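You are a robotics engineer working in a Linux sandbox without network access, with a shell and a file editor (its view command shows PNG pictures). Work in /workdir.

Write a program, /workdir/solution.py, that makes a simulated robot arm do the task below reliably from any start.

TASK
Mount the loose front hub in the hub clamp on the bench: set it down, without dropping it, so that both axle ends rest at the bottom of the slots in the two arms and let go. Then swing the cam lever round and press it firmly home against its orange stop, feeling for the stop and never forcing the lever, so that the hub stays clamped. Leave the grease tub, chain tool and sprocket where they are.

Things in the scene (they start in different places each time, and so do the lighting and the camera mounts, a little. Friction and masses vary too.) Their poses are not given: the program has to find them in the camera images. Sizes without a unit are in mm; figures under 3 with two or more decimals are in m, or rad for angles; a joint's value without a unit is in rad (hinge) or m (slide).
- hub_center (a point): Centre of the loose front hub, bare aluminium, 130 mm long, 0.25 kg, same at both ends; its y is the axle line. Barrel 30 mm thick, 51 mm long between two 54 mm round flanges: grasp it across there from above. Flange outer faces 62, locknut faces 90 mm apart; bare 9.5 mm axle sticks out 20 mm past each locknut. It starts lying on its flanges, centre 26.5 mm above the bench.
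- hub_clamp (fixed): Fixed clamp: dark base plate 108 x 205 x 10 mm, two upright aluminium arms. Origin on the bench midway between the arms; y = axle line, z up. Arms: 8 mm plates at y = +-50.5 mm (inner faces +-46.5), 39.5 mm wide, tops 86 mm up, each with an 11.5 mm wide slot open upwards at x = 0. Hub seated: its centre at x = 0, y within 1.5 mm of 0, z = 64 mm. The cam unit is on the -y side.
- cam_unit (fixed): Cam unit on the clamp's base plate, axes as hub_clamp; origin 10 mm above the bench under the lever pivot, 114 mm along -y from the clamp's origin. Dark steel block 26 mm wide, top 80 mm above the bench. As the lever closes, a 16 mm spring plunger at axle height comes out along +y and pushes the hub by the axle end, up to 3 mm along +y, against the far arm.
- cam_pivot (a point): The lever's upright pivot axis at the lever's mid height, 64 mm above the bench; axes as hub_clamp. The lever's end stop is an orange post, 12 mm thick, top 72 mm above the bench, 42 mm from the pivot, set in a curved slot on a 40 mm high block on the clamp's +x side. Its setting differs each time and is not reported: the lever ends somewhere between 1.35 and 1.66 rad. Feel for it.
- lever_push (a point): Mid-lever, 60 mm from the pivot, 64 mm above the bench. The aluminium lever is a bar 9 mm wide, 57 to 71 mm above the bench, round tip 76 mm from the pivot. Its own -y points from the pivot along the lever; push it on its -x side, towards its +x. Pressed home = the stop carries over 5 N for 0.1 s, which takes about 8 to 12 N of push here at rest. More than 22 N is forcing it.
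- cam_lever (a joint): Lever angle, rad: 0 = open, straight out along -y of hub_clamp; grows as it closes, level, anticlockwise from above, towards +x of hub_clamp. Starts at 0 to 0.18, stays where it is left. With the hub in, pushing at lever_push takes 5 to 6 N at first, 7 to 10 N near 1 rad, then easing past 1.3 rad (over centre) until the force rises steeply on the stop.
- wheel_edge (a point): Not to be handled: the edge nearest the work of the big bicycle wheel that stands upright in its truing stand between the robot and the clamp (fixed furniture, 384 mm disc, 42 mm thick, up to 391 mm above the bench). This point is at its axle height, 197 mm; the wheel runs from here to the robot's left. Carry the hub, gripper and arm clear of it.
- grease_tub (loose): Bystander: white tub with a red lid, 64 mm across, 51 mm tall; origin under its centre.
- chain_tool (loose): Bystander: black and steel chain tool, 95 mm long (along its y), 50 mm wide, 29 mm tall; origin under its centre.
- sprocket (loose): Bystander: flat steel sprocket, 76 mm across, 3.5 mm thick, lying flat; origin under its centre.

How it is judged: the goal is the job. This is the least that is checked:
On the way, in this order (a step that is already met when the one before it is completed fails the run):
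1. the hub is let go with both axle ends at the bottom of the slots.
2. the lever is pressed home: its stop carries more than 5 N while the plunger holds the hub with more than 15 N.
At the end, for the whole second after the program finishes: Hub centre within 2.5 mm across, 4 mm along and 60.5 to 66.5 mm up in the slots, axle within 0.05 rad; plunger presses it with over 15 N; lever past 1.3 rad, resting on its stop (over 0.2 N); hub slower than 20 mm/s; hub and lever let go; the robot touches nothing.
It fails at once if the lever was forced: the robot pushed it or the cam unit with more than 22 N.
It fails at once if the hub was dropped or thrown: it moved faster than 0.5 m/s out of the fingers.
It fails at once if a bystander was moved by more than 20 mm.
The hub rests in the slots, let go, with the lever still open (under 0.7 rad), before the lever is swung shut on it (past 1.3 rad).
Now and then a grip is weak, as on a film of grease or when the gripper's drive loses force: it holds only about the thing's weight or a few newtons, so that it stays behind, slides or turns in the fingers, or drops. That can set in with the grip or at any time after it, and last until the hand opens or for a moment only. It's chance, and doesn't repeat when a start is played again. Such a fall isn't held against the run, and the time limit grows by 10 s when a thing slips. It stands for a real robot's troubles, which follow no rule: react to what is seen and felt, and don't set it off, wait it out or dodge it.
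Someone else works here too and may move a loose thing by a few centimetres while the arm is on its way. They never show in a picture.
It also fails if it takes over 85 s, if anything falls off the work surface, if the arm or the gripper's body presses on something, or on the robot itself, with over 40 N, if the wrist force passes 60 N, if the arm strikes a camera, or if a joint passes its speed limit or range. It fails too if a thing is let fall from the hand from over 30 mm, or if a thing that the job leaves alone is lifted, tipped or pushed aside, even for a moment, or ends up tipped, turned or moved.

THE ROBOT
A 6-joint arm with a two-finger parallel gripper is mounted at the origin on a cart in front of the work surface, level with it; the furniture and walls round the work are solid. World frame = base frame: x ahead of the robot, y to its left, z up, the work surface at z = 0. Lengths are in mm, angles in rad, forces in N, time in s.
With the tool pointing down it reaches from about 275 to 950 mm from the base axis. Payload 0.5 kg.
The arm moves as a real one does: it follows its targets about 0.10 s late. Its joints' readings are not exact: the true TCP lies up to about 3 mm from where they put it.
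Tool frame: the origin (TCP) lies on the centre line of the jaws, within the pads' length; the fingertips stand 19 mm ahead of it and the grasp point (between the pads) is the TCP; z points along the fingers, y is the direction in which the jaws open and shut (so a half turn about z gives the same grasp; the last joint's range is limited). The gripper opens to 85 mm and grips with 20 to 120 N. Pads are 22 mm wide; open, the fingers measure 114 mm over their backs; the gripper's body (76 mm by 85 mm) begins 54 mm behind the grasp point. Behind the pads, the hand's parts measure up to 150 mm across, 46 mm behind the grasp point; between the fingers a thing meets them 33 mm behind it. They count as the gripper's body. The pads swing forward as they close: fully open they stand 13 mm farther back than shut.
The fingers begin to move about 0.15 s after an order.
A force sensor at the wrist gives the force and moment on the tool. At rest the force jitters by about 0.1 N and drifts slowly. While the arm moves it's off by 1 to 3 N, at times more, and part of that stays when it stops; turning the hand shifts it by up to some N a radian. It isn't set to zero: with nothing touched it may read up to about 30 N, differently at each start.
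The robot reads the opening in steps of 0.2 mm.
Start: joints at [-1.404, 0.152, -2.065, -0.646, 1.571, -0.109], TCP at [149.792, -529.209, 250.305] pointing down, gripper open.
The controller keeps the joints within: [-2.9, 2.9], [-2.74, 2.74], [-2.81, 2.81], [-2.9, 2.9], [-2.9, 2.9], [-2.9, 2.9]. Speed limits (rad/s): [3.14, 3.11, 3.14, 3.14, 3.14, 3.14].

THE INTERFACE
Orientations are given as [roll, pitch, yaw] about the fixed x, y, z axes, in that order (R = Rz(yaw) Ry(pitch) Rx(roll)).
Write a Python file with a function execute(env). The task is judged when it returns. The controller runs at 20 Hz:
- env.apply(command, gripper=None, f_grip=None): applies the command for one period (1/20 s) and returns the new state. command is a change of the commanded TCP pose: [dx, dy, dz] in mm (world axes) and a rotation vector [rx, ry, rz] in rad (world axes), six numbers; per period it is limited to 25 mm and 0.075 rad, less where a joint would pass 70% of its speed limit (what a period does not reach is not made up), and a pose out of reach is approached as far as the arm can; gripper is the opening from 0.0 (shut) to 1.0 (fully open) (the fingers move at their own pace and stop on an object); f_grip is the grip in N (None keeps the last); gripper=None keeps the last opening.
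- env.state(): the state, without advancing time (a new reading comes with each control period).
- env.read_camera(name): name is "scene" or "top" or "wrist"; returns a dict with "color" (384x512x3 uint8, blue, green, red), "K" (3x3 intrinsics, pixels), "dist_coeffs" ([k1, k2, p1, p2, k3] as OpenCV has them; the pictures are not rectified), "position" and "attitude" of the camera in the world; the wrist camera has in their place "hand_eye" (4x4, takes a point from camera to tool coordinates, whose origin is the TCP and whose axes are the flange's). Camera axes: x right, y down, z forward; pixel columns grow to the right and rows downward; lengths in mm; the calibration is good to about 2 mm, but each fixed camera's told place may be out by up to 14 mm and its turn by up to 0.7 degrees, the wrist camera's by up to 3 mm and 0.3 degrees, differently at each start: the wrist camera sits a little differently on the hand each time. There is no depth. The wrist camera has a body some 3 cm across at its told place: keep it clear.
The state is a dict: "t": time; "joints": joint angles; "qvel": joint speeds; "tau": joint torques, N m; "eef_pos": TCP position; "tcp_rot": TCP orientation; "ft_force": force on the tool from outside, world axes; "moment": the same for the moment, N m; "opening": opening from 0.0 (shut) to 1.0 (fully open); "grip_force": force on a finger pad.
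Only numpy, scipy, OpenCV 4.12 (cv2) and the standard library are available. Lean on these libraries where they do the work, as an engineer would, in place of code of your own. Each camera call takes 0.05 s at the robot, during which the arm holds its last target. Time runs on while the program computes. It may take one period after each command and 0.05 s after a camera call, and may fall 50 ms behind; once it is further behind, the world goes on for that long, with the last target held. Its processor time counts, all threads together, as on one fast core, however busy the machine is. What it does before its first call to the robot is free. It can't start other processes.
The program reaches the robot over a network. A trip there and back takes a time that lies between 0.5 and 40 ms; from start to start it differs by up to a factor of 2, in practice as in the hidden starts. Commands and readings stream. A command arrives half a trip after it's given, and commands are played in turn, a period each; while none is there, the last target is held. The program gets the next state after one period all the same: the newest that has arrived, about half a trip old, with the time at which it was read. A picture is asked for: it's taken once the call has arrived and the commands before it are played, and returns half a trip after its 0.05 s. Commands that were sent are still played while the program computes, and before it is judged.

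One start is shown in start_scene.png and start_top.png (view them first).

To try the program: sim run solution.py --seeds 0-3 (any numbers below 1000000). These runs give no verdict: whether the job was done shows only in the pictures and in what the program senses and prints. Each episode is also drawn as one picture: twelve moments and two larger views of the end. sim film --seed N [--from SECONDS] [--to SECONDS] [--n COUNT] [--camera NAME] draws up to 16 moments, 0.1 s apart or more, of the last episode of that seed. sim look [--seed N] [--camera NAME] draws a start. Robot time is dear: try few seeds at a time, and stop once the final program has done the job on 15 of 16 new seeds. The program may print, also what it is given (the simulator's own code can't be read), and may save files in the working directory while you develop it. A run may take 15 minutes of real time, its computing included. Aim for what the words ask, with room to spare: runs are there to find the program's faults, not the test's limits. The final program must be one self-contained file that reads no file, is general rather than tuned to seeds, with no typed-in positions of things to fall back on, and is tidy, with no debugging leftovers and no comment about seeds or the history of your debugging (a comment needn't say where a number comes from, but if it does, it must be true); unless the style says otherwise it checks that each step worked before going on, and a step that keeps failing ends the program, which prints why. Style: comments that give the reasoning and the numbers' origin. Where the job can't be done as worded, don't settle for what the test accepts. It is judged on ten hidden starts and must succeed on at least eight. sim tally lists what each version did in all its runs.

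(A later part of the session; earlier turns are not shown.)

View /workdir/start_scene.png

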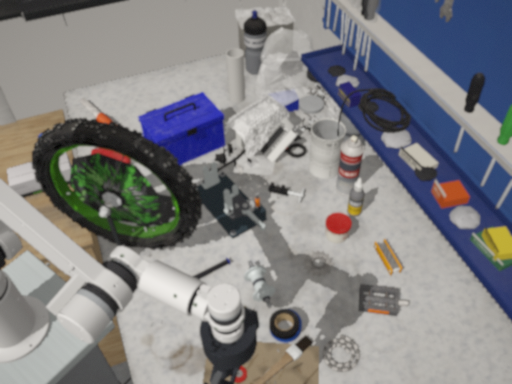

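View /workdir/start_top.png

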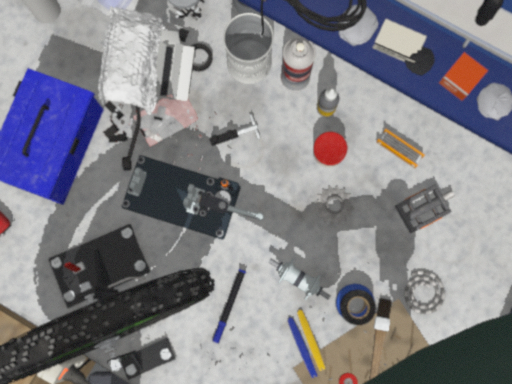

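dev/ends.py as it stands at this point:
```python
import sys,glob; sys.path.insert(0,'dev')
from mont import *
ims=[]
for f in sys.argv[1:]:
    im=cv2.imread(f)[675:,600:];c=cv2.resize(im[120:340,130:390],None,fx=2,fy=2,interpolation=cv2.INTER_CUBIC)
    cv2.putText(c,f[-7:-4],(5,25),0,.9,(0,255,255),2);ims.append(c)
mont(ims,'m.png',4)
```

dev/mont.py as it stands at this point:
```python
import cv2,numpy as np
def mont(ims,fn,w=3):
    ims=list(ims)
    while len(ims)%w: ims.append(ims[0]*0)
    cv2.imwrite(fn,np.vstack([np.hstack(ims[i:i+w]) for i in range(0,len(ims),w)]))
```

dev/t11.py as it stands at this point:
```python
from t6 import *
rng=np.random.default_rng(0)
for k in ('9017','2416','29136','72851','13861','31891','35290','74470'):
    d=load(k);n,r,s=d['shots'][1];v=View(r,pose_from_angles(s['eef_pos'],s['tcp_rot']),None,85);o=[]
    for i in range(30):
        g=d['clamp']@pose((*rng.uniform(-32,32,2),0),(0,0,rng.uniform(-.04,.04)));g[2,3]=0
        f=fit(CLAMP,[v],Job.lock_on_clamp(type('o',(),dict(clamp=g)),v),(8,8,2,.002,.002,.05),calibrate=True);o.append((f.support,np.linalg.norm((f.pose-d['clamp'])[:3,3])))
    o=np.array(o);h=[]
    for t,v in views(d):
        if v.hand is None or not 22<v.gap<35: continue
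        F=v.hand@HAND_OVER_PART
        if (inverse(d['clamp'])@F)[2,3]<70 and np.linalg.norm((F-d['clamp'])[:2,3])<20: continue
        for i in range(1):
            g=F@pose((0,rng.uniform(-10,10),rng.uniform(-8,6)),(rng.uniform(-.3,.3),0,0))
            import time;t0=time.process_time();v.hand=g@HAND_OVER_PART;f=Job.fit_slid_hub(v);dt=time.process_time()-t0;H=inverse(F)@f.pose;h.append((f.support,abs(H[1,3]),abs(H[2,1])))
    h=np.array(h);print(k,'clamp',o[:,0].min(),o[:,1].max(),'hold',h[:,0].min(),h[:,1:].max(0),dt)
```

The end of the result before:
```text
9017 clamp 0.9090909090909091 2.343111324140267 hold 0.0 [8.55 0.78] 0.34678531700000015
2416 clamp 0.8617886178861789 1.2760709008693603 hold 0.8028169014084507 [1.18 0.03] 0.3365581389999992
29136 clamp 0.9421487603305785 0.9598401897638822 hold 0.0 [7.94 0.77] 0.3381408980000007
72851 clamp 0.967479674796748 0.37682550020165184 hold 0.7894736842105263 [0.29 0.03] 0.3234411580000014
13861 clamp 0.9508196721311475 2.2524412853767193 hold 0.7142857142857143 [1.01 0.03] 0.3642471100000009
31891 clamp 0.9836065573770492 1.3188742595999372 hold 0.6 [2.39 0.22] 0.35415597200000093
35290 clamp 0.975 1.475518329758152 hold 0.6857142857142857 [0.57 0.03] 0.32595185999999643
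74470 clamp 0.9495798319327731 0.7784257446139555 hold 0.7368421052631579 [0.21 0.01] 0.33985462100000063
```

```bash
cd /workdir; sed -i 's/v.hand=g@HAND_OVER_PART;/import copy;v.blocked=copy.copy(v).blocked;v.hand=g@HAND_OVER_PART;/; s/range(30)/range(1)/' dev/t11.py; python3 dev/t11.py; python3 -m pyflakes solution.py 2>&1 | head; awk 'length>120' solution.py; sim run solution.py --seeds 400-407
```

```text
9017 clamp 0.9090909090909091 2.3425371371959733 hold 0.8135593220338984 [0.71 0.03] 0.32361902900000006
2416 clamp 0.8617886178861789 1.274442604056648 hold 0.7868852459016393 [0.65 0.03] 0.33958945099999926
29136 clamp 0.9421487603305785 0.9562615016191941 hold 0.8983050847457628 [0.75 0.02] 0.35582356500000056
72851 clamp 0.967479674796748 0.37610404017237065 hold 0.8813559322033898 [0.26 0.03] 0.3588950869999996
13861 clamp 0.9508196721311475 2.25190751609549 hold 0.8135593220338984 [0.82 0.02] 0.36176639600000016
31891 clamp 0.9836065573770492 1.3160147654349215 hold 0.8208955223880597 [0.41 0.22] 0.33489248899999957
35290 clamp 0.975 1.475014940529972 hold 0.8524590163934426 [0.22 0.02] 0.33948781999999866
74470 clamp 0.9495798319327731 0.7781505144246511 hold 0.7457627118644068 [0.15 0.01] 0.3264580919999993
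seed 400: ran (39.16 s, 1.47 s of it while the program computed)
  peaks (forces smoothed over 0.04 s; joint_speed as a share of its limit): {'wrist_N': 14.46, 'joint_speed': 0.39}
  printed:
      5.6 s  clamp measured, edge support 0.97
     12.4 s  hub picked up
     20.6 s  the hub rests in the slots
     36.5 s  lever pressed home at 1.60 rad with 13.6 N
     37.9 s  done: the hub is clamped
seed 401: ran (38.1 s, 1.47 s of it while the program computed)
  peaks (forces smoothed over 0.04 s; joint_speed as a share of its limit): {'wrist_N': 15.86, 'joint_speed': 0.38}; upsets: ['hub was moved 19 mm at 2.0 s']
  printed:
      5.7 s  clamp measured, edge support 0.94
     12.5 s  hub picked up
     20.8 s  the hub rests in the slots
     35.4 s  lever pressed home at 1.49 rad with 13.3 N
     36.8 s  done: the hub is clamped
seed 402: ran (38.36 s, 1.38 s of it while the program computed)
  peaks (forces smoothed over 0.04 s; joint_speed as a share of its limit): {'wrist_N': 14.35, 'joint_speed': 0.42}; upsets: ['hub was moved 20 mm at 1.4 s']
  printed:
      5.6 s  clamp measured, edge support 0.94
     13.0 s  hub picked up
     21.5 s  the hub rests in the slots
     35.7 s  lever pressed home at 1.46 rad with 14.0 N
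     37.0 s  done: the hub is clamped
seed 403: ran (37.77 s, 1.43 s of it while the program computed)
  peaks (forces smoothed over 0.04 s; joint_speed as a share of its limit): {'wrist_N': 14.28, 'joint_speed': 0.4}; upsets: ['hub was moved 28 mm at 1.7 s']
  printed:
      5.6 s  clamp measured, edge support 0.97
     12.4 s  hub picked up
     20.7 s  the hub rests in the slots
     35.1 s  lever pressed home at 1.51 rad with 14.1 N
     36.5 s  done: the hub is clamped
seed 404: ran (36.68 s, 1.44 s of it while the program computed)
  peaks (forces smoothed over 0.04 s; joint_speed as a share of its limit): {'wrist_N': 14.43, 'joint_speed': 0.39}; upsets: ['hub was moved 27 mm at 1.8 s']
  printed:
      5.6 s  clamp measured, edge support 0.93
     12.4 s  hub picked up
     20.8 s  the hub rests in the slots
     34.0 s  lever pressed home at 1.37 rad with 14.2 N
     35.4 s  done: the hub is clamped
seed 405: ran (36.51 s, 1.43 s of it while the program computed)
  peaks (forces smoothed over 0.04 s; joint_speed as a share of its limit): {'wrist_N': 15.61, 'joint_speed': 0.39}
  printed:
      5.5 s  clamp measured, edge support 0.95
     12.3 s  hub picked up
     20.4 s  the hub rests in the slots
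     33.8 s  lever pressed home at 1.38 rad with 13.9 N
     35.2 s  done: the hub is clamped
seed 406: ran (37.91 s, 1.54 s of it while the program computed)
  peaks (forces smoothed over 0.04 s; joint_speed as a share of its limit): {'wrist_N': 15.17, 'joint_speed': 0.38}
  printed:
      5.6 s  clamp measured, edge support 0.93
     12.4 s  hub picked up
     20.4 s  the hub rests in the slots
     35.2 s  lever pressed home at 1.53 rad with 14.2 N
     36.6 s  done: the hub is clamped
seed 407: ran (36.68 s, 1.36 s of it while the program computed)
  peaks (forces smoothed over 0.04 s; joint_speed as a share of its limit): {'wrist_N': 14.26, 'joint_speed': 0.39}
  printed:
      5.6 s  clamp measured, edge support 0.98
     12.2 s  hub picked up
     20.6 s  the hub rests in the slots
     34.0 s  lever pressed home at 1.39 rad with 14.0 N
     35.4 s  done: the hub is clamped
seed 400 drawn, picture: /workdir/pics/film_35_400.png
seed 401 drawn, picture: /workdir/pics/film_35_401.png
seed 402 drawn, picture: /workdir/pics/film_35_402.png
seed 403 drawn, picture: /workdir/pics/film_35_403.png
seed 404 drawn, picture: /workdir/pics/film_35_404.png
seed 405 drawn, picture: /workdir/pics/film_35_405.png
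seed 406 drawn, picture: /workdir/pics/film_35_406.png
seed 407 drawn, picture: /workdir/pics/film_35_407.png
8 run
```

```bash
cd /workdir; sim run solution.py --seeds 408-415; python3 dev/ends.py $(ls pics/film_*_4[01]?.png | sort -t_ -k3); python3 - <<'E'
import sys,glob; sys.path.insert(0,'dev')
from mont import *
F=sorted(glob.glob('pics/film_*_4[01]?.png'),key=lambda f:f[-7:])
mont([cv2.resize(cv2.imread(f)[675+60:675+330,200:560],None,fx=1.4,fy=1.4) for f in F],'m2.png',4)
E
sim tally
```

View /workdir/m.png

View /workdir/m2.png

```text
seed 408: ran (39.58 s, 1.32 s of it while the program computed)
  peaks (forces smoothed over 0.04 s; joint_speed as a share of its limit): {'wrist_N': 14.79, 'joint_speed': 0.38}; upsets: ['hub was moved 26 mm at 1.4 s']
  printed:
      5.5 s  clamp measured, edge support 0.89
     12.2 s  hub picked up
     21.2 s  the hub rests in the slots
     36.9 s  lever pressed home at 1.63 rad with 14.0 N
     38.3 s  done: the hub is clamped
seed 409: ran (37.89 s, 1.36 s of it while the program computed)
  peaks (forces smoothed over 0.04 s; joint_speed as a share of its limit): {'wrist_N': 15.16, 'joint_speed': 0.38}
  printed:
      5.5 s  clamp measured, edge support 0.90
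     12.3 s  hub picked up
     20.5 s  the hub rests in the slots
     35.2 s  lever pressed home at 1.51 rad with 13.8 N
     36.6 s  done: the hub is clamped
seed 410: ran (43.22 s, 1.7 s of it while the program computed)
  peaks (forces smoothed over 0.04 s; joint_speed as a share of its limit): {'wrist_N': 14.23, 'joint_speed': 0.39}
  printed:
      5.7 s  clamp measured, edge support 0.92
     14.9 s  hub picked up
     25.5 s  the hub rests in the slots
     40.5 s  lever pressed home at 1.57 rad with 14.1 N
     41.9 s  done: the hub is clamped
seed 411: ran (39.02 s, 1.38 s of it while the program computed)
  peaks (forces smoothed over 0.04 s; joint_speed as a share of its limit): {'wrist_N': 14.85, 'joint_speed': 0.39}; upsets: ['hub was moved 29 mm at 1.8 s']
  printed:
      5.6 s  clamp measured, edge support 0.93
     12.4 s  hub picked up
     21.2 s  the hub rests in the slots
     36.4 s  lever pressed home at 1.56 rad with 14.1 N
     37.7 s  done: the hub is clamped
seed 412: ran (39.35 s, 1.39 s of it while the program computed)
  peaks (forces smoothed over 0.04 s; joint_speed as a share of its limit): {'wrist_N': 14.77, 'joint_speed': 0.39}
  printed:
      5.6 s  clamp measured, edge support 0.97
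     12.4 s  hub picked up
     20.7 s  the hub rests in the slots
     36.7 s  lever pressed home at 1.57 rad with 14.0 N
     38.0 s  done: the hub is clamped
seed 413: ran (40.02 s, 1.48 s of it while the program computed)
  peaks (forces smoothed over 0.04 s; joint_speed as a share of its limit): {'wrist_N': 14.6, 'joint_speed': 0.4}; upsets: ['hub was moved 29 mm at 1.8 s']
  printed:
      5.7 s  clamp measured, edge support 0.94
     14.2 s  hub picked up
     22.5 s  the hub rests in the slots
     37.3 s  lever pressed home at 1.47 rad with 14.2 N
     38.7 s  done: the hub is clamped
seed 414: ran (37.93 s, 1.4 s of it while the program computed)
  peaks (forces smoothed over 0.04 s; joint_speed as a share of its limit): {'wrist_N': 14.62, 'joint_speed': 0.38}
  printed:
      5.6 s  clamp measured, edge support 0.94
     12.4 s  hub picked up
     20.5 s  the hub rests in the slots
     35.2 s  lever pressed home at 1.52 rad with 14.1 N
     36.6 s  done: the hub is clamped
seed 415: ran (39.33 s, 1.43 s of it while the program computed)
  peaks (forces smoothed over 0.04 s; joint_speed as a share of its limit): {'wrist_N': 14.68, 'joint_speed': 0.38}
  printed:
      5.6 s  clamp measured, edge support 0.94
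     12.5 s  hub picked up
     20.7 s  the hub rests in the slots
     36.7 s  lever pressed home at 1.63 rad with 14.0 N
     38.0 s  done: the hub is clamped
seed 408 drawn, picture: /workdir/pics/film_43_408.png
seed 409 drawn, picture: /workdir/pics/film_43_409.png
seed 410 drawn, picture: /workdir/pics/film_43_410.png
seed 411 drawn, picture: /workdir/pics/film_43_411.png
seed 412 drawn, picture: /workdir/pics/film_43_412.png
seed 413 drawn, picture: /workdir/pics/film_43_413.png
seed 414 drawn, picture: /workdir/pics/film_43_414.png
seed 415 drawn, picture: /workdir/pics/film_43_415.png
8 run
version 1, dev/p0.py: 1 runs, on seeds 0; peak wrist force 0 N, highest fall 0 mm, largest shift of a thing to be left alone 0 mm
version 2, dev/p1.py: 1 runs, on seeds 0; peak wrist force 2 N, highest fall 0 mm, largest shift of a thing to be left alone 0 mm
version 3, dev/p1.py: 1 runs, on seeds 0; peak wrist force 5 N, highest fall 0 mm, largest shift of a thing to be left alone 0 mm
version 4, dev/run.py: 1 runs, on seeds 0; peak wrist force 18 N, highest fall 0 mm, largest shift of a thing to be left alone 0 mm
version 5, dev/run.py: 4 runs, on seeds 1-4; peak wrist force 43 N, highest fall 0 mm, largest shift of a thing to be left alone 0 mm
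version 6, dev/run1.py: 1 runs, on seeds 5; peak wrist force 13 N, highest fall 0 mm, largest shift of a thing to be left alone 0 mm
version 7, dev/run1.py: 1 runs, on seeds 6; peak wrist force 9 N, highest fall 0 mm, largest shift of a thing to be left alone 0 mm
version 8, solution.py: 6 runs, on seeds 100-105; peak wrist force 16 N, highest fall 0 mm, largest shift of a thing to be left alone 0 mm
version 9, dev/p2.py: 1 runs, on seeds 100; peak wrist force 0 N, highest fall 0 mm, largest shift of a thing to be left alone 0 mm
version 10, solution.py: 8 runs, on seeds 300-307; peak wrist force 16 N, highest fall 0 mm, largest shift of a thing to be left alone 0 mm
version 11, dev/run.py: 2 runs, on seeds 100,302; peak wrist force 15 N, highest fall 0 mm, largest shift of a thing to be left alone 0 mm
version 12, solution.py as it stands: 16 runs, on seeds 400-415; peak wrist force 16 N, highest fall 0 mm, largest shift of a thing to be left alone 0 mm
```

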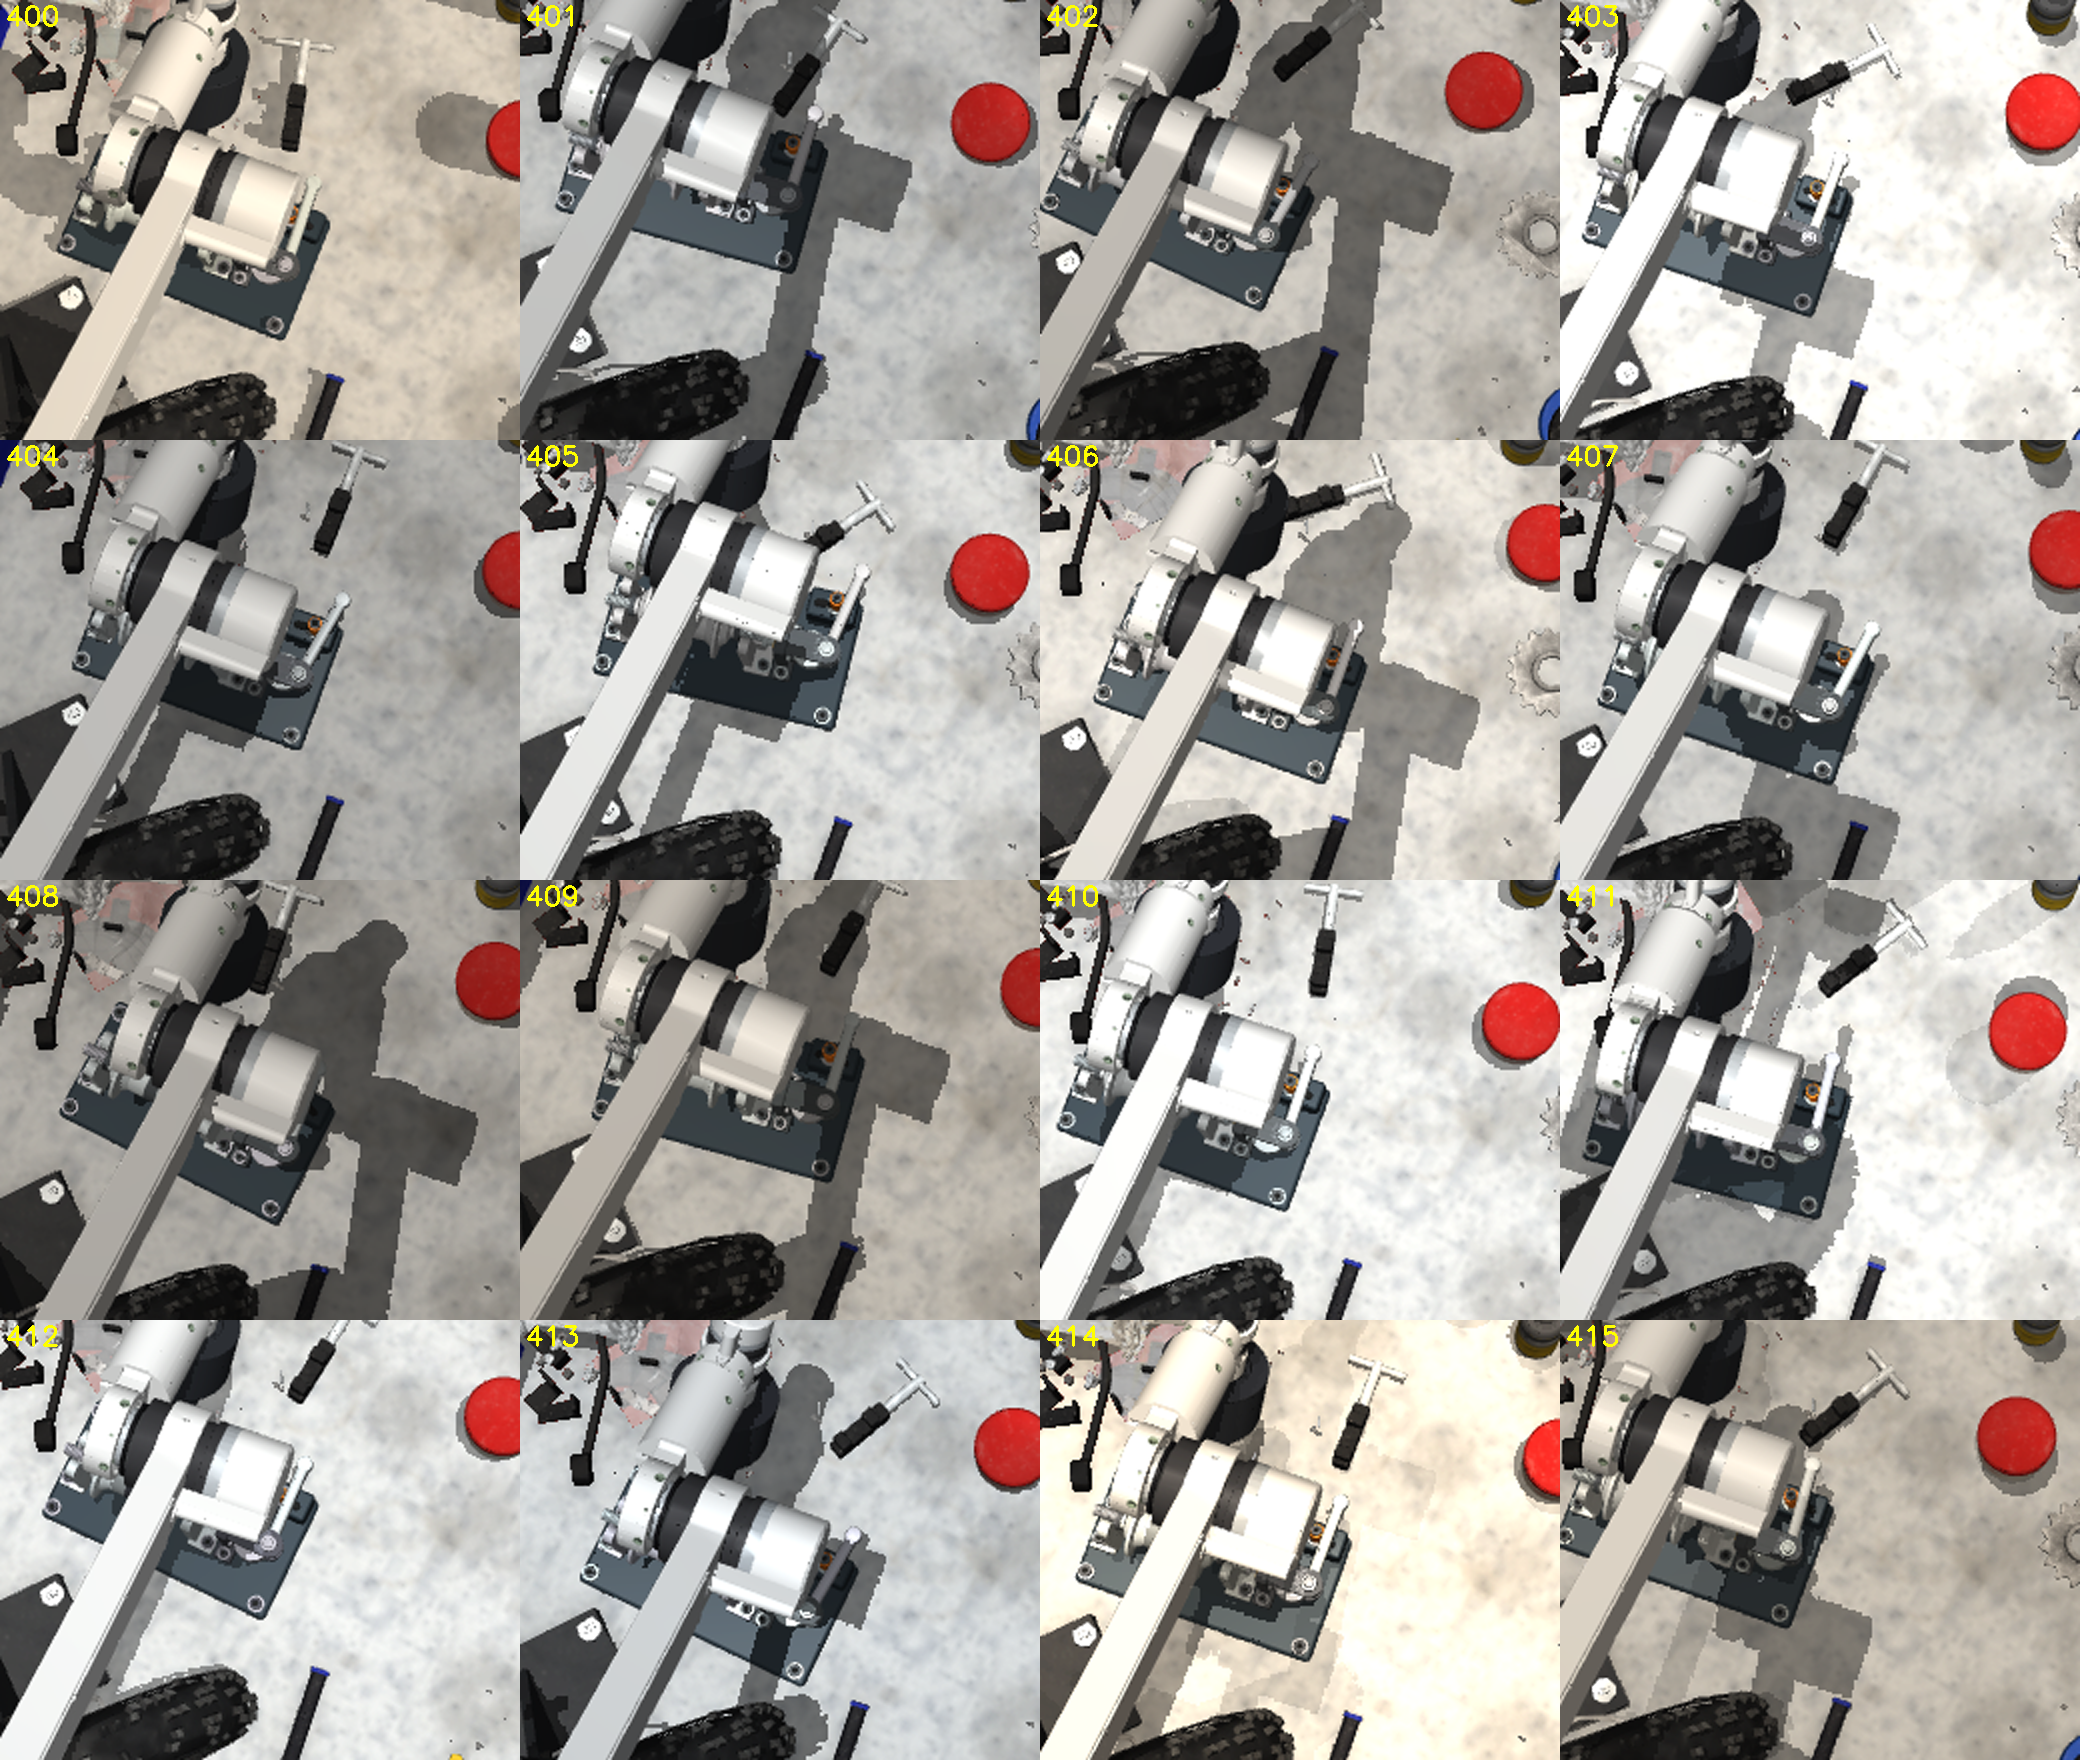

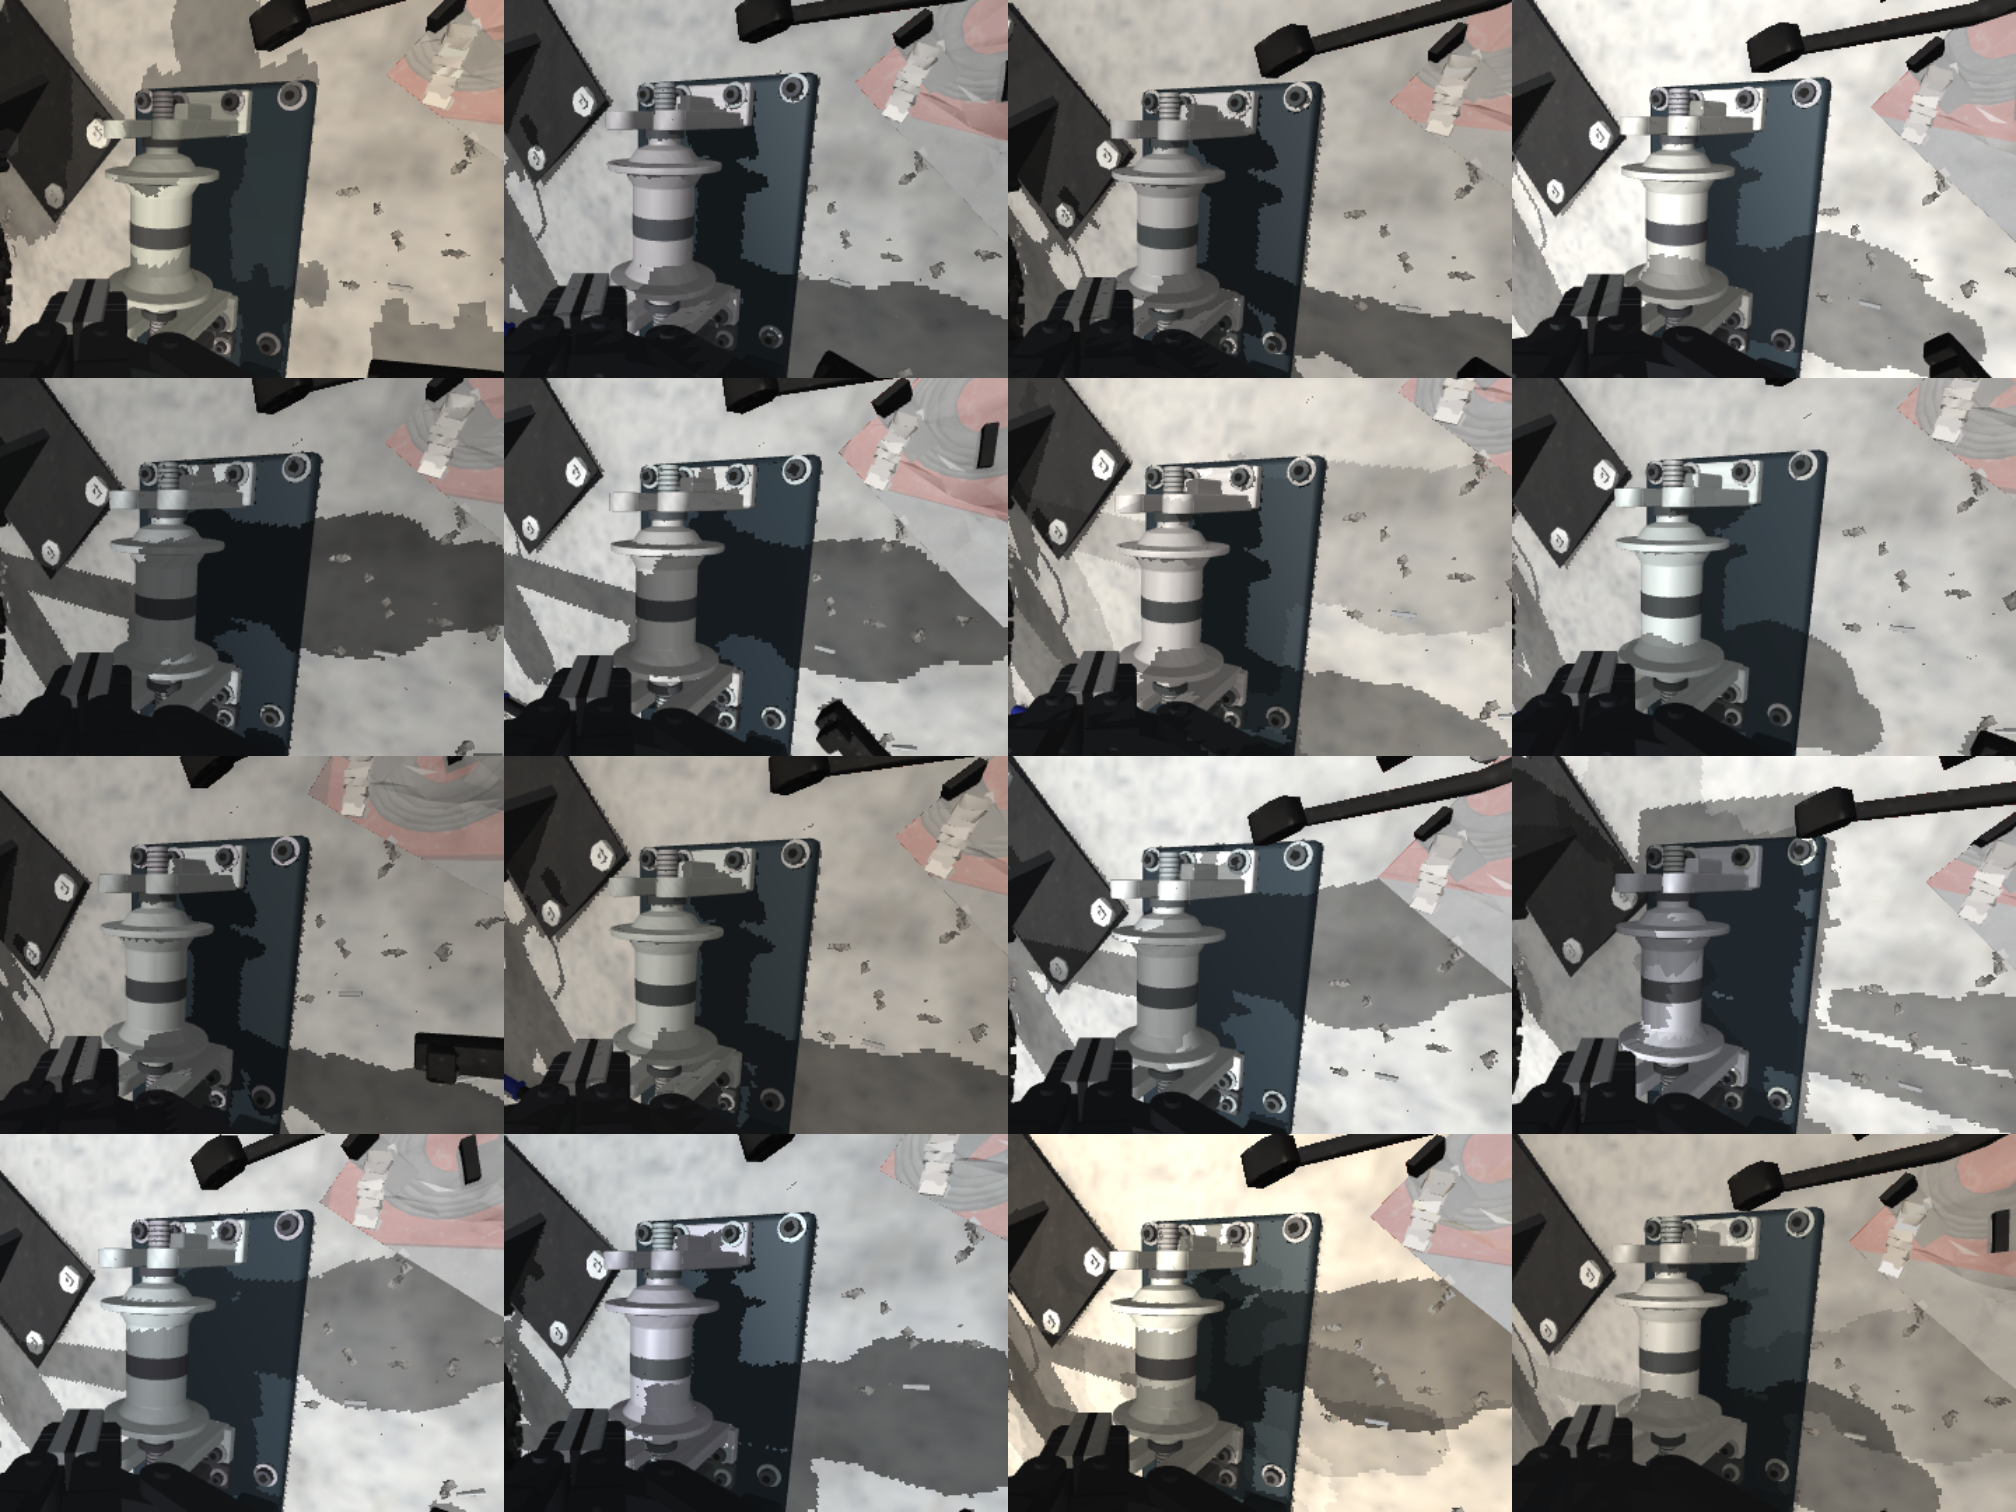

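```bash
cd /workdir; grep -nEi "seed|pickle|open\(|TEST|debug|todo" solution.py; grep -n "^import\|^from" solution.py; wc -l solution.py
```

```text
934:        """Grasp the hub and test the grip with a short lift."""
10:from collections import deque, namedtuple
11:from functools import partial
12:from itertools import product
14:import cv2
15:import numpy as np
16:from numpy.lib.stride_tricks import sliding_window_view
17:from scipy.interpolate import make_interp_spline
18:from scipy.optimize import least_squares
19:from scipy.spatial.transform import Rotation
1179 solution.py
```

```bash
cd /workdir; grep -E "^\s*(def|class) " solution.py | sed 's/(.*//' | sort | uniq -d; sed -n 440,720p solution.py
```

```text
    def __init__
    def move
    def rate
def best_start(model, view, guess, shifts):
    """The one of guess @ shift whose edges show best, for a guess too rough to fit from."""
    edges = visible_edges(model, view, guess)
    edges = edges[edges[:, 9] > 0]
    if len(edges) == 0:
        return guess
    # Two probes on the part for each edge point, two pixels to its lighter and its darker side.
    points, lighter = edges[:, :3], edges[:, 6:9]
    pixels, normal, _ = edge_frames(view, guess, np.eye(4), edges)
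    pixels_per_mm = np.sum((view.project(guess, points + lighter) - pixels) * normal, axis=1)
    offset = 2 * lighter / np.maximum(pixels_per_mm, 0.2)[:, None]
    projections = (view.K @ (inverse(view.camera) @ guess @ shifts)[:, :3]).astype(np.float32)
    logs = cv2.GaussianBlur(np.log(view.grey + 8), (0, 0), 1.2)

    def probe(places):
        rays = np.c_[places, np.ones(len(places))].astype(np.float32) @ projections.transpose(0, 2, 1)
        return sample(logs, rays[..., :2] / rays[..., 2:])

    contrast = np.clip(probe(points + offset) - probe(points - offset), -0.3, 0.3).mean(axis=1)
    return guess @ shifts[contrast.argmax()]


def shifts(xs=(0,), ys=(0,), zs=(0,), pitches=(0,), yaws=(0,)):
    """Every combination of small moves and turns, as a stack of poses."""
    turns = np.array([pose(rotvec=(pitch, 0, yaw)) for pitch, yaw in product(pitches, yaws)])
    moves = np.zeros((len(xs) * len(ys) * len(zs), 1, 4, 4))
    moves[:, 0, :3, 3] = list(product(xs, ys, zs))
    return (moves + turns).reshape(-1, 4, 4)


def span(half, step):
    return np.arange(-half, half + step / 2, step)


def find_hub(view, centre, half, expected=None):
    """The hub's pose in a picture, or None. Its edges tell it from the look-alikes."""
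    wrist = view.hand is not None

    def starts():
        """Rough poses, the likelier first, each with how far out it may be."""
        lying, propped = (4, 4, 3, 0.03, 1e-4, 0.1), (6, 6, 12, 0.2, 1e-4, 0.1)
        nudges = shifts(span(4, 2), span(4, 2), yaws=span(0.16, 0.08))
        if expected is not None:   # someone may have moved it by a few centimetres
            near = shifts(span(48, 3), span(48, 2), yaws=span(0.48, 0.08))
            yield best_start(HUB, view, best_start(HUB, view, expected, near), nudges), lying
        for _, place in spot_hub(view, HUB_LYING_Z, centre, half, 20):
            yield best_start(HUB, view, place, nudges), lying
        if wrist:   # after a fall it may rest on the clamp or on clutter, higher up and tilted
            tilts = shifts(span(4, 2), span(6, 2), span(10, 10), span(0.6, 0.15), span(0.1, 0.1))
            for z in (40, 65, 95):
                for _, place in spot_hub(view, z, centre, half, 4):
                    yield best_start(HUB, view, place, tilts), propped

    best = Fit(None, None, TRUSTED)
    for start, spread in starts():
        found = fit(HUB, [view], start, spread, (4, 2.5, 1.5) if wrist else (2, 1.5))
        if found.support > CERTAIN:
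            return found.pose
        if found.support > best.support:
            best = found
    return best.pose


def distance(a, b):
    """How far the worse end of the hub's axle lies from where it was."""
    ends = [(0, 65, 0), (0, -65, 0)]
    before, after = transform(a, ends), transform(b, ends)
    return min(np.linalg.norm(before - after[::order], axis=1).max() for order in (1, -1))


# ----------------------------------------------------------------------------------- arm

PERIOD = 0.05
FULL_GAP = 85.0
UP = np.array([0, 0, 1.0])
# The arm's lengths, fitted to its joint and TCP readings.
SHOULDER_Z, UPPER_ARM, FOREARM, WRIST_LINK, WRIST_OFFSET, HAND_LENGTH = 259.6, 436.7, 409.7, 153.6, 60.0, 194.4
SENSOR_IN_HAND = np.array([0, 0, -175.0])   # where moments refer to; found from the hub's weight


def wheel_clearance(hand, wheel, carrying=False):
    """Least distance from the arm to the wheel, with the hand at a given pose.

    The links are chains of spheres, sized from camera pictures and on the large side.
    """
    wrist = transform(hand, (0, 0, -HAND_LENGTH))
    turn = heading(wrist) - np.arcsin(WRIST_OFFSET / np.hypot(*wrist[:2]))
    out = np.array([np.cos(turn), np.sin(turn), 0])
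    left = np.cross(UP, out)
    link = np.cross(hand[:3, 2], left)
    joint4 = wrist - WRIST_LINK * link / np.linalg.norm(link) - WRIST_OFFSET * left
    ahead, above = joint4 @ out, joint4[2] - SHOULDER_Z
    reach = np.hypot(ahead, above)
    slope = np.arctan2(above, ahead) + np.arccos(
        np.clip((UPPER_ARM ** 2 + reach ** 2 - FOREARM ** 2) / (2 * UPPER_ARM * reach), -1, 1))
    elbow = SHOULDER_Z * UP + UPPER_ARM * (np.cos(slope) * out + np.sin(slope) * UP)
    spheres = [(np.linspace(elbow, joint4, 20) + 22 * left, 30),
               (np.linspace(joint4 - 30 * left, joint4 + 60 * left, 5), 33),
               (np.linspace(joint4 + WRIST_OFFSET * left, wrist, 6), 30),
               (np.linspace(wrist, transform(hand, (0, 0, -60)), 6), 45),
               (transform(hand, [(0, 45, -46), (0, -45, -46), (0, 0, 0)]), 35),   # the fingers
               (transform(hand, [(67, 19, -123)]), 30)]                           # the wrist camera
    if carrying:
        spheres.append((transform(hand, [(45, 0, 0), (-45, 0, 0)]), 32))
    centres = transform(inverse(wheel), np.vstack([points for points, _ in spheres]))
    radii = np.concatenate([np.full(len(points), radius) for points, radius in spheres])
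    past_rim = np.hypot(centres[:, 1] - WHEEL_RADIUS, centres[:, 2]) - WHEEL_RADIUS
    past_side = np.abs(centres[:, 0]) - WHEEL_HALF_WIDTH
    return np.min(np.hypot(np.maximum(past_rim, 0), np.maximum(past_side, 0)) - radii)


def to_polar(hand):
    """Radius, azimuth, height, the hand's twist from the radial and its lean (two numbers).

    Paths that are straight in these swing round the base, outside the wheel, and never take
    the last joint through the back of its range.
    """
    azimuth = heading(hand[:3, 3])
    local = pose(rotvec=-azimuth * UP) @ hand
    back = -local[:3, 2]
    lean = np.cross(UP, back) / np.sinc(np.arccos(np.clip(back[2], -1, 1)) / np.pi)
    twist = heading((pose(rotvec=-lean) @ local)[:, 0])
    return np.array([local[0, 3], azimuth, local[2, 3], twist, *lean[:2]])


def from_polar(polar):
    radius, azimuth, height, twist, *lean = polar
    return (pose(rotvec=azimuth * UP) @ pose((radius, 0, height), (*lean, 0))
            @ pose(rotvec=twist * UP) @ pose(rotvec=(np.pi, 0, 0)))


def raised(hand, height):
    return pose((0, 0, height)) @ hand


def on_bench(part):
    """The same place and heading, flat on the bench."""
    return pose((*part[:2, 3], 0), heading(part[:, 0]) * UP)


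def drawn_back(hand, length):
    return hand @ pose((0, 0, -length))


def turn_between(a, b):
    return Rotation.from_matrix(b[:3, :3] @ a[:3, :3].T).as_rotvec()


class Arm:
    """Absolute poses, zeroed forces and wrist pictures on top of the robot's interface."""

    def __init__(self, env):
        self.env = env
        self.state = env.state()
        self.goal = self.hand
        self.trail = deque(maxlen=8)   # the last 0.4 s of goals
        self.hand_eye = None
        self.zero = None
        self.empty_readings = []
        self.turning_bias = np.zeros(3)

    @property
    def hand(self):
        return pose_from_angles(self.state["eef_pos"], self.state["tcp_rot"])

    @property
    def gap(self):
        return FULL_GAP * self.state["opening"]

    def step(self, goal=None, trim=np.zeros(6), **gripper):
        """One control period. trim shifts the arm without changing the goal it is held to."""
        goal = self.goal if goal is None else goal
        change = np.r_[goal[:3, 3] - self.goal[:3, 3], turn_between(self.goal, goal)]
        self.state = self.env.apply(change + trim, **gripper)
        self.goal = goal
        self.trail.append(goal)

    def back_up(self):
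        """Retrace the last few periods, to come off something that was met."""
        for goal in list(self.trail)[::-1]:
            self.step(goal)
        self.wait(6)

    def wait(self, periods):
        for _ in range(periods):
            self.step()

    def set_gap(self, gap, grip=None):
        self.step(gripper=gap / FULL_GAP, f_grip=grip)

    def await_fingers(self):
        self.wait(5)   # they start 0.15 s after the order
        for _ in range(30):
            before = self.gap
            self.wait(2)
            if abs(self.gap - before) < 0.3:
                return

    def move(self, *goals, speed=330.0, stop=None):
        """Go smoothly through the goals, speed being the peak. False if stop() cut it short."""
        corners = np.array([to_polar(hand) for hand in (self.goal, *goals)])
        # Seconds for each leg at the peak speed; 1.3 rad/s is within the controller's 1.5.
        out, swing, rise, twist, *lean = np.diff(corners, axis=0).T
        length = np.linalg.norm([out, swing * corners[:-1, 0], rise], axis=0)
        tilt = np.hypot(*lean)
        turn = np.maximum(np.abs(twist), np.abs(twist + swing)) + tilt / 2
        legs = np.max([length / speed, turn / 1.3, tilt / 0.9], axis=0).clip(min=1e-3)
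        times = np.r_[0, np.cumsum(legs)]
        ticks = np.minimum(np.arange(PERIOD, times[-1] + PERIOD, PERIOD), times[-1])
        path = make_interp_spline(times, corners, k=1)(ticks)
        # A 0.4 s running mean gives the ramps and rounds the corners.
        ramp_periods = 8
        padded = np.vstack([[corners[0]] * (ramp_periods - 1), path, [corners[-1]] * (ramp_periods - 1)])
        for polar in sliding_window_view(padded, ramp_periods, axis=0).mean(axis=2):
            self.step(from_polar(polar))
            if stop is not None and stop():
                return False
        return True

    def settle(self):
        """Come to rest in free air and make up any motion that the controller cut short."""
        self.wait(6)
        error = np.r_[self.goal[:3, 3] - self.hand[:3, 3], turn_between(self.hand, self.goal)]
        if np.linalg.norm(error[:3]) > 3 or np.linalg.norm(error[3:]) > 0.015:
            self.wait(4)   # it may only be late
            error = np.r_[self.goal[:3, 3] - self.hand[:3, 3], turn_between(self.hand, self.goal)]
            for _ in range(4):
                self.step(trim=error / 4)
            self.wait(6)

    def look(self, clamp=None):
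        shot = self.env.read_camera("wrist")
        self.state = self.env.state()
        return View(shot, self.hand, self.hand_eye, self.gap, clamp)

    def tare(self, empty=True):
        """Zero the force sensor at rest.

        Part of its offset turns with the hand. Readings with an empty hand at different
        attitudes give that part by least squares, so the zero holds as the hand turns.
        """
        readings = []
        for _ in range(3):
            self.step()
            readings.append(np.r_[self.state["ft_force"], self.state["moment"]])
        self.zero = np.mean(readings, axis=0), self.hand[:3, :3]
        if empty:
            self.empty_readings.append(self.zero)
            forces, attitudes = (np.array(part) - np.mean(part, axis=0) for part in zip(*self.empty_readings))
            self.turning_bias = np.linalg.lstsq(np.vstack([*attitudes, 0.03 * np.eye(3)]),
                                                np.r_[forces[:, :3].ravel(), np.zeros(3)], rcond=None)[0]

    @property
    def force(self):
        """Force on the hand since the last tare, world axes."""
        reading, attitude = self.zero
        return self.state["ft_force"] - reading[:3] - (self.hand[:3, :3] - attitude) @ self.turning_bias

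    @property
    def moment(self):
        """Moment about the TCP in N mm; good while the hand keeps the attitude of the tare."""
        return (1000 * (self.state["moment"] - self.zero[0][3:])
                + np.cross(self.hand[:3, :3] @ SENSOR_IN_HAND, self.force))


# ----------------------------------------------------------------------------------- job

# With the hand upright over the clamp the forearm would lie on the wheel. Leaning the hand
# about the axle line, away from the wheel, takes the forearm over 30 mm clear of it.
SEAT_LEAN = 0.6
CARRY_Z = 128.0      # the flanges pass 15 mm over the tops of the arms
HOVER_Z = 106.0      # the locknuts are 11 mm over them: room for the descent to straighten
GRASP_GAP = 52.0     # 11 mm to spare on each side of the barrel
BARREL_GAP = (25.0, 33.0)   # the 30 mm barrel reads about 28, as the pads give
GRIP = 80.0
BUMP = 12.0          # N: well over the sensor's errors in motion, far below the 60 N limit
ATTEMPTS = 4

LEVER_RADIUS = 62.0    # to the middle of the fingers' side, which then covers lever_push
LEVER_LEAN = 0.6
LEVER_STANDOFF = 15.5  # half the pad's width and half the lever's
```

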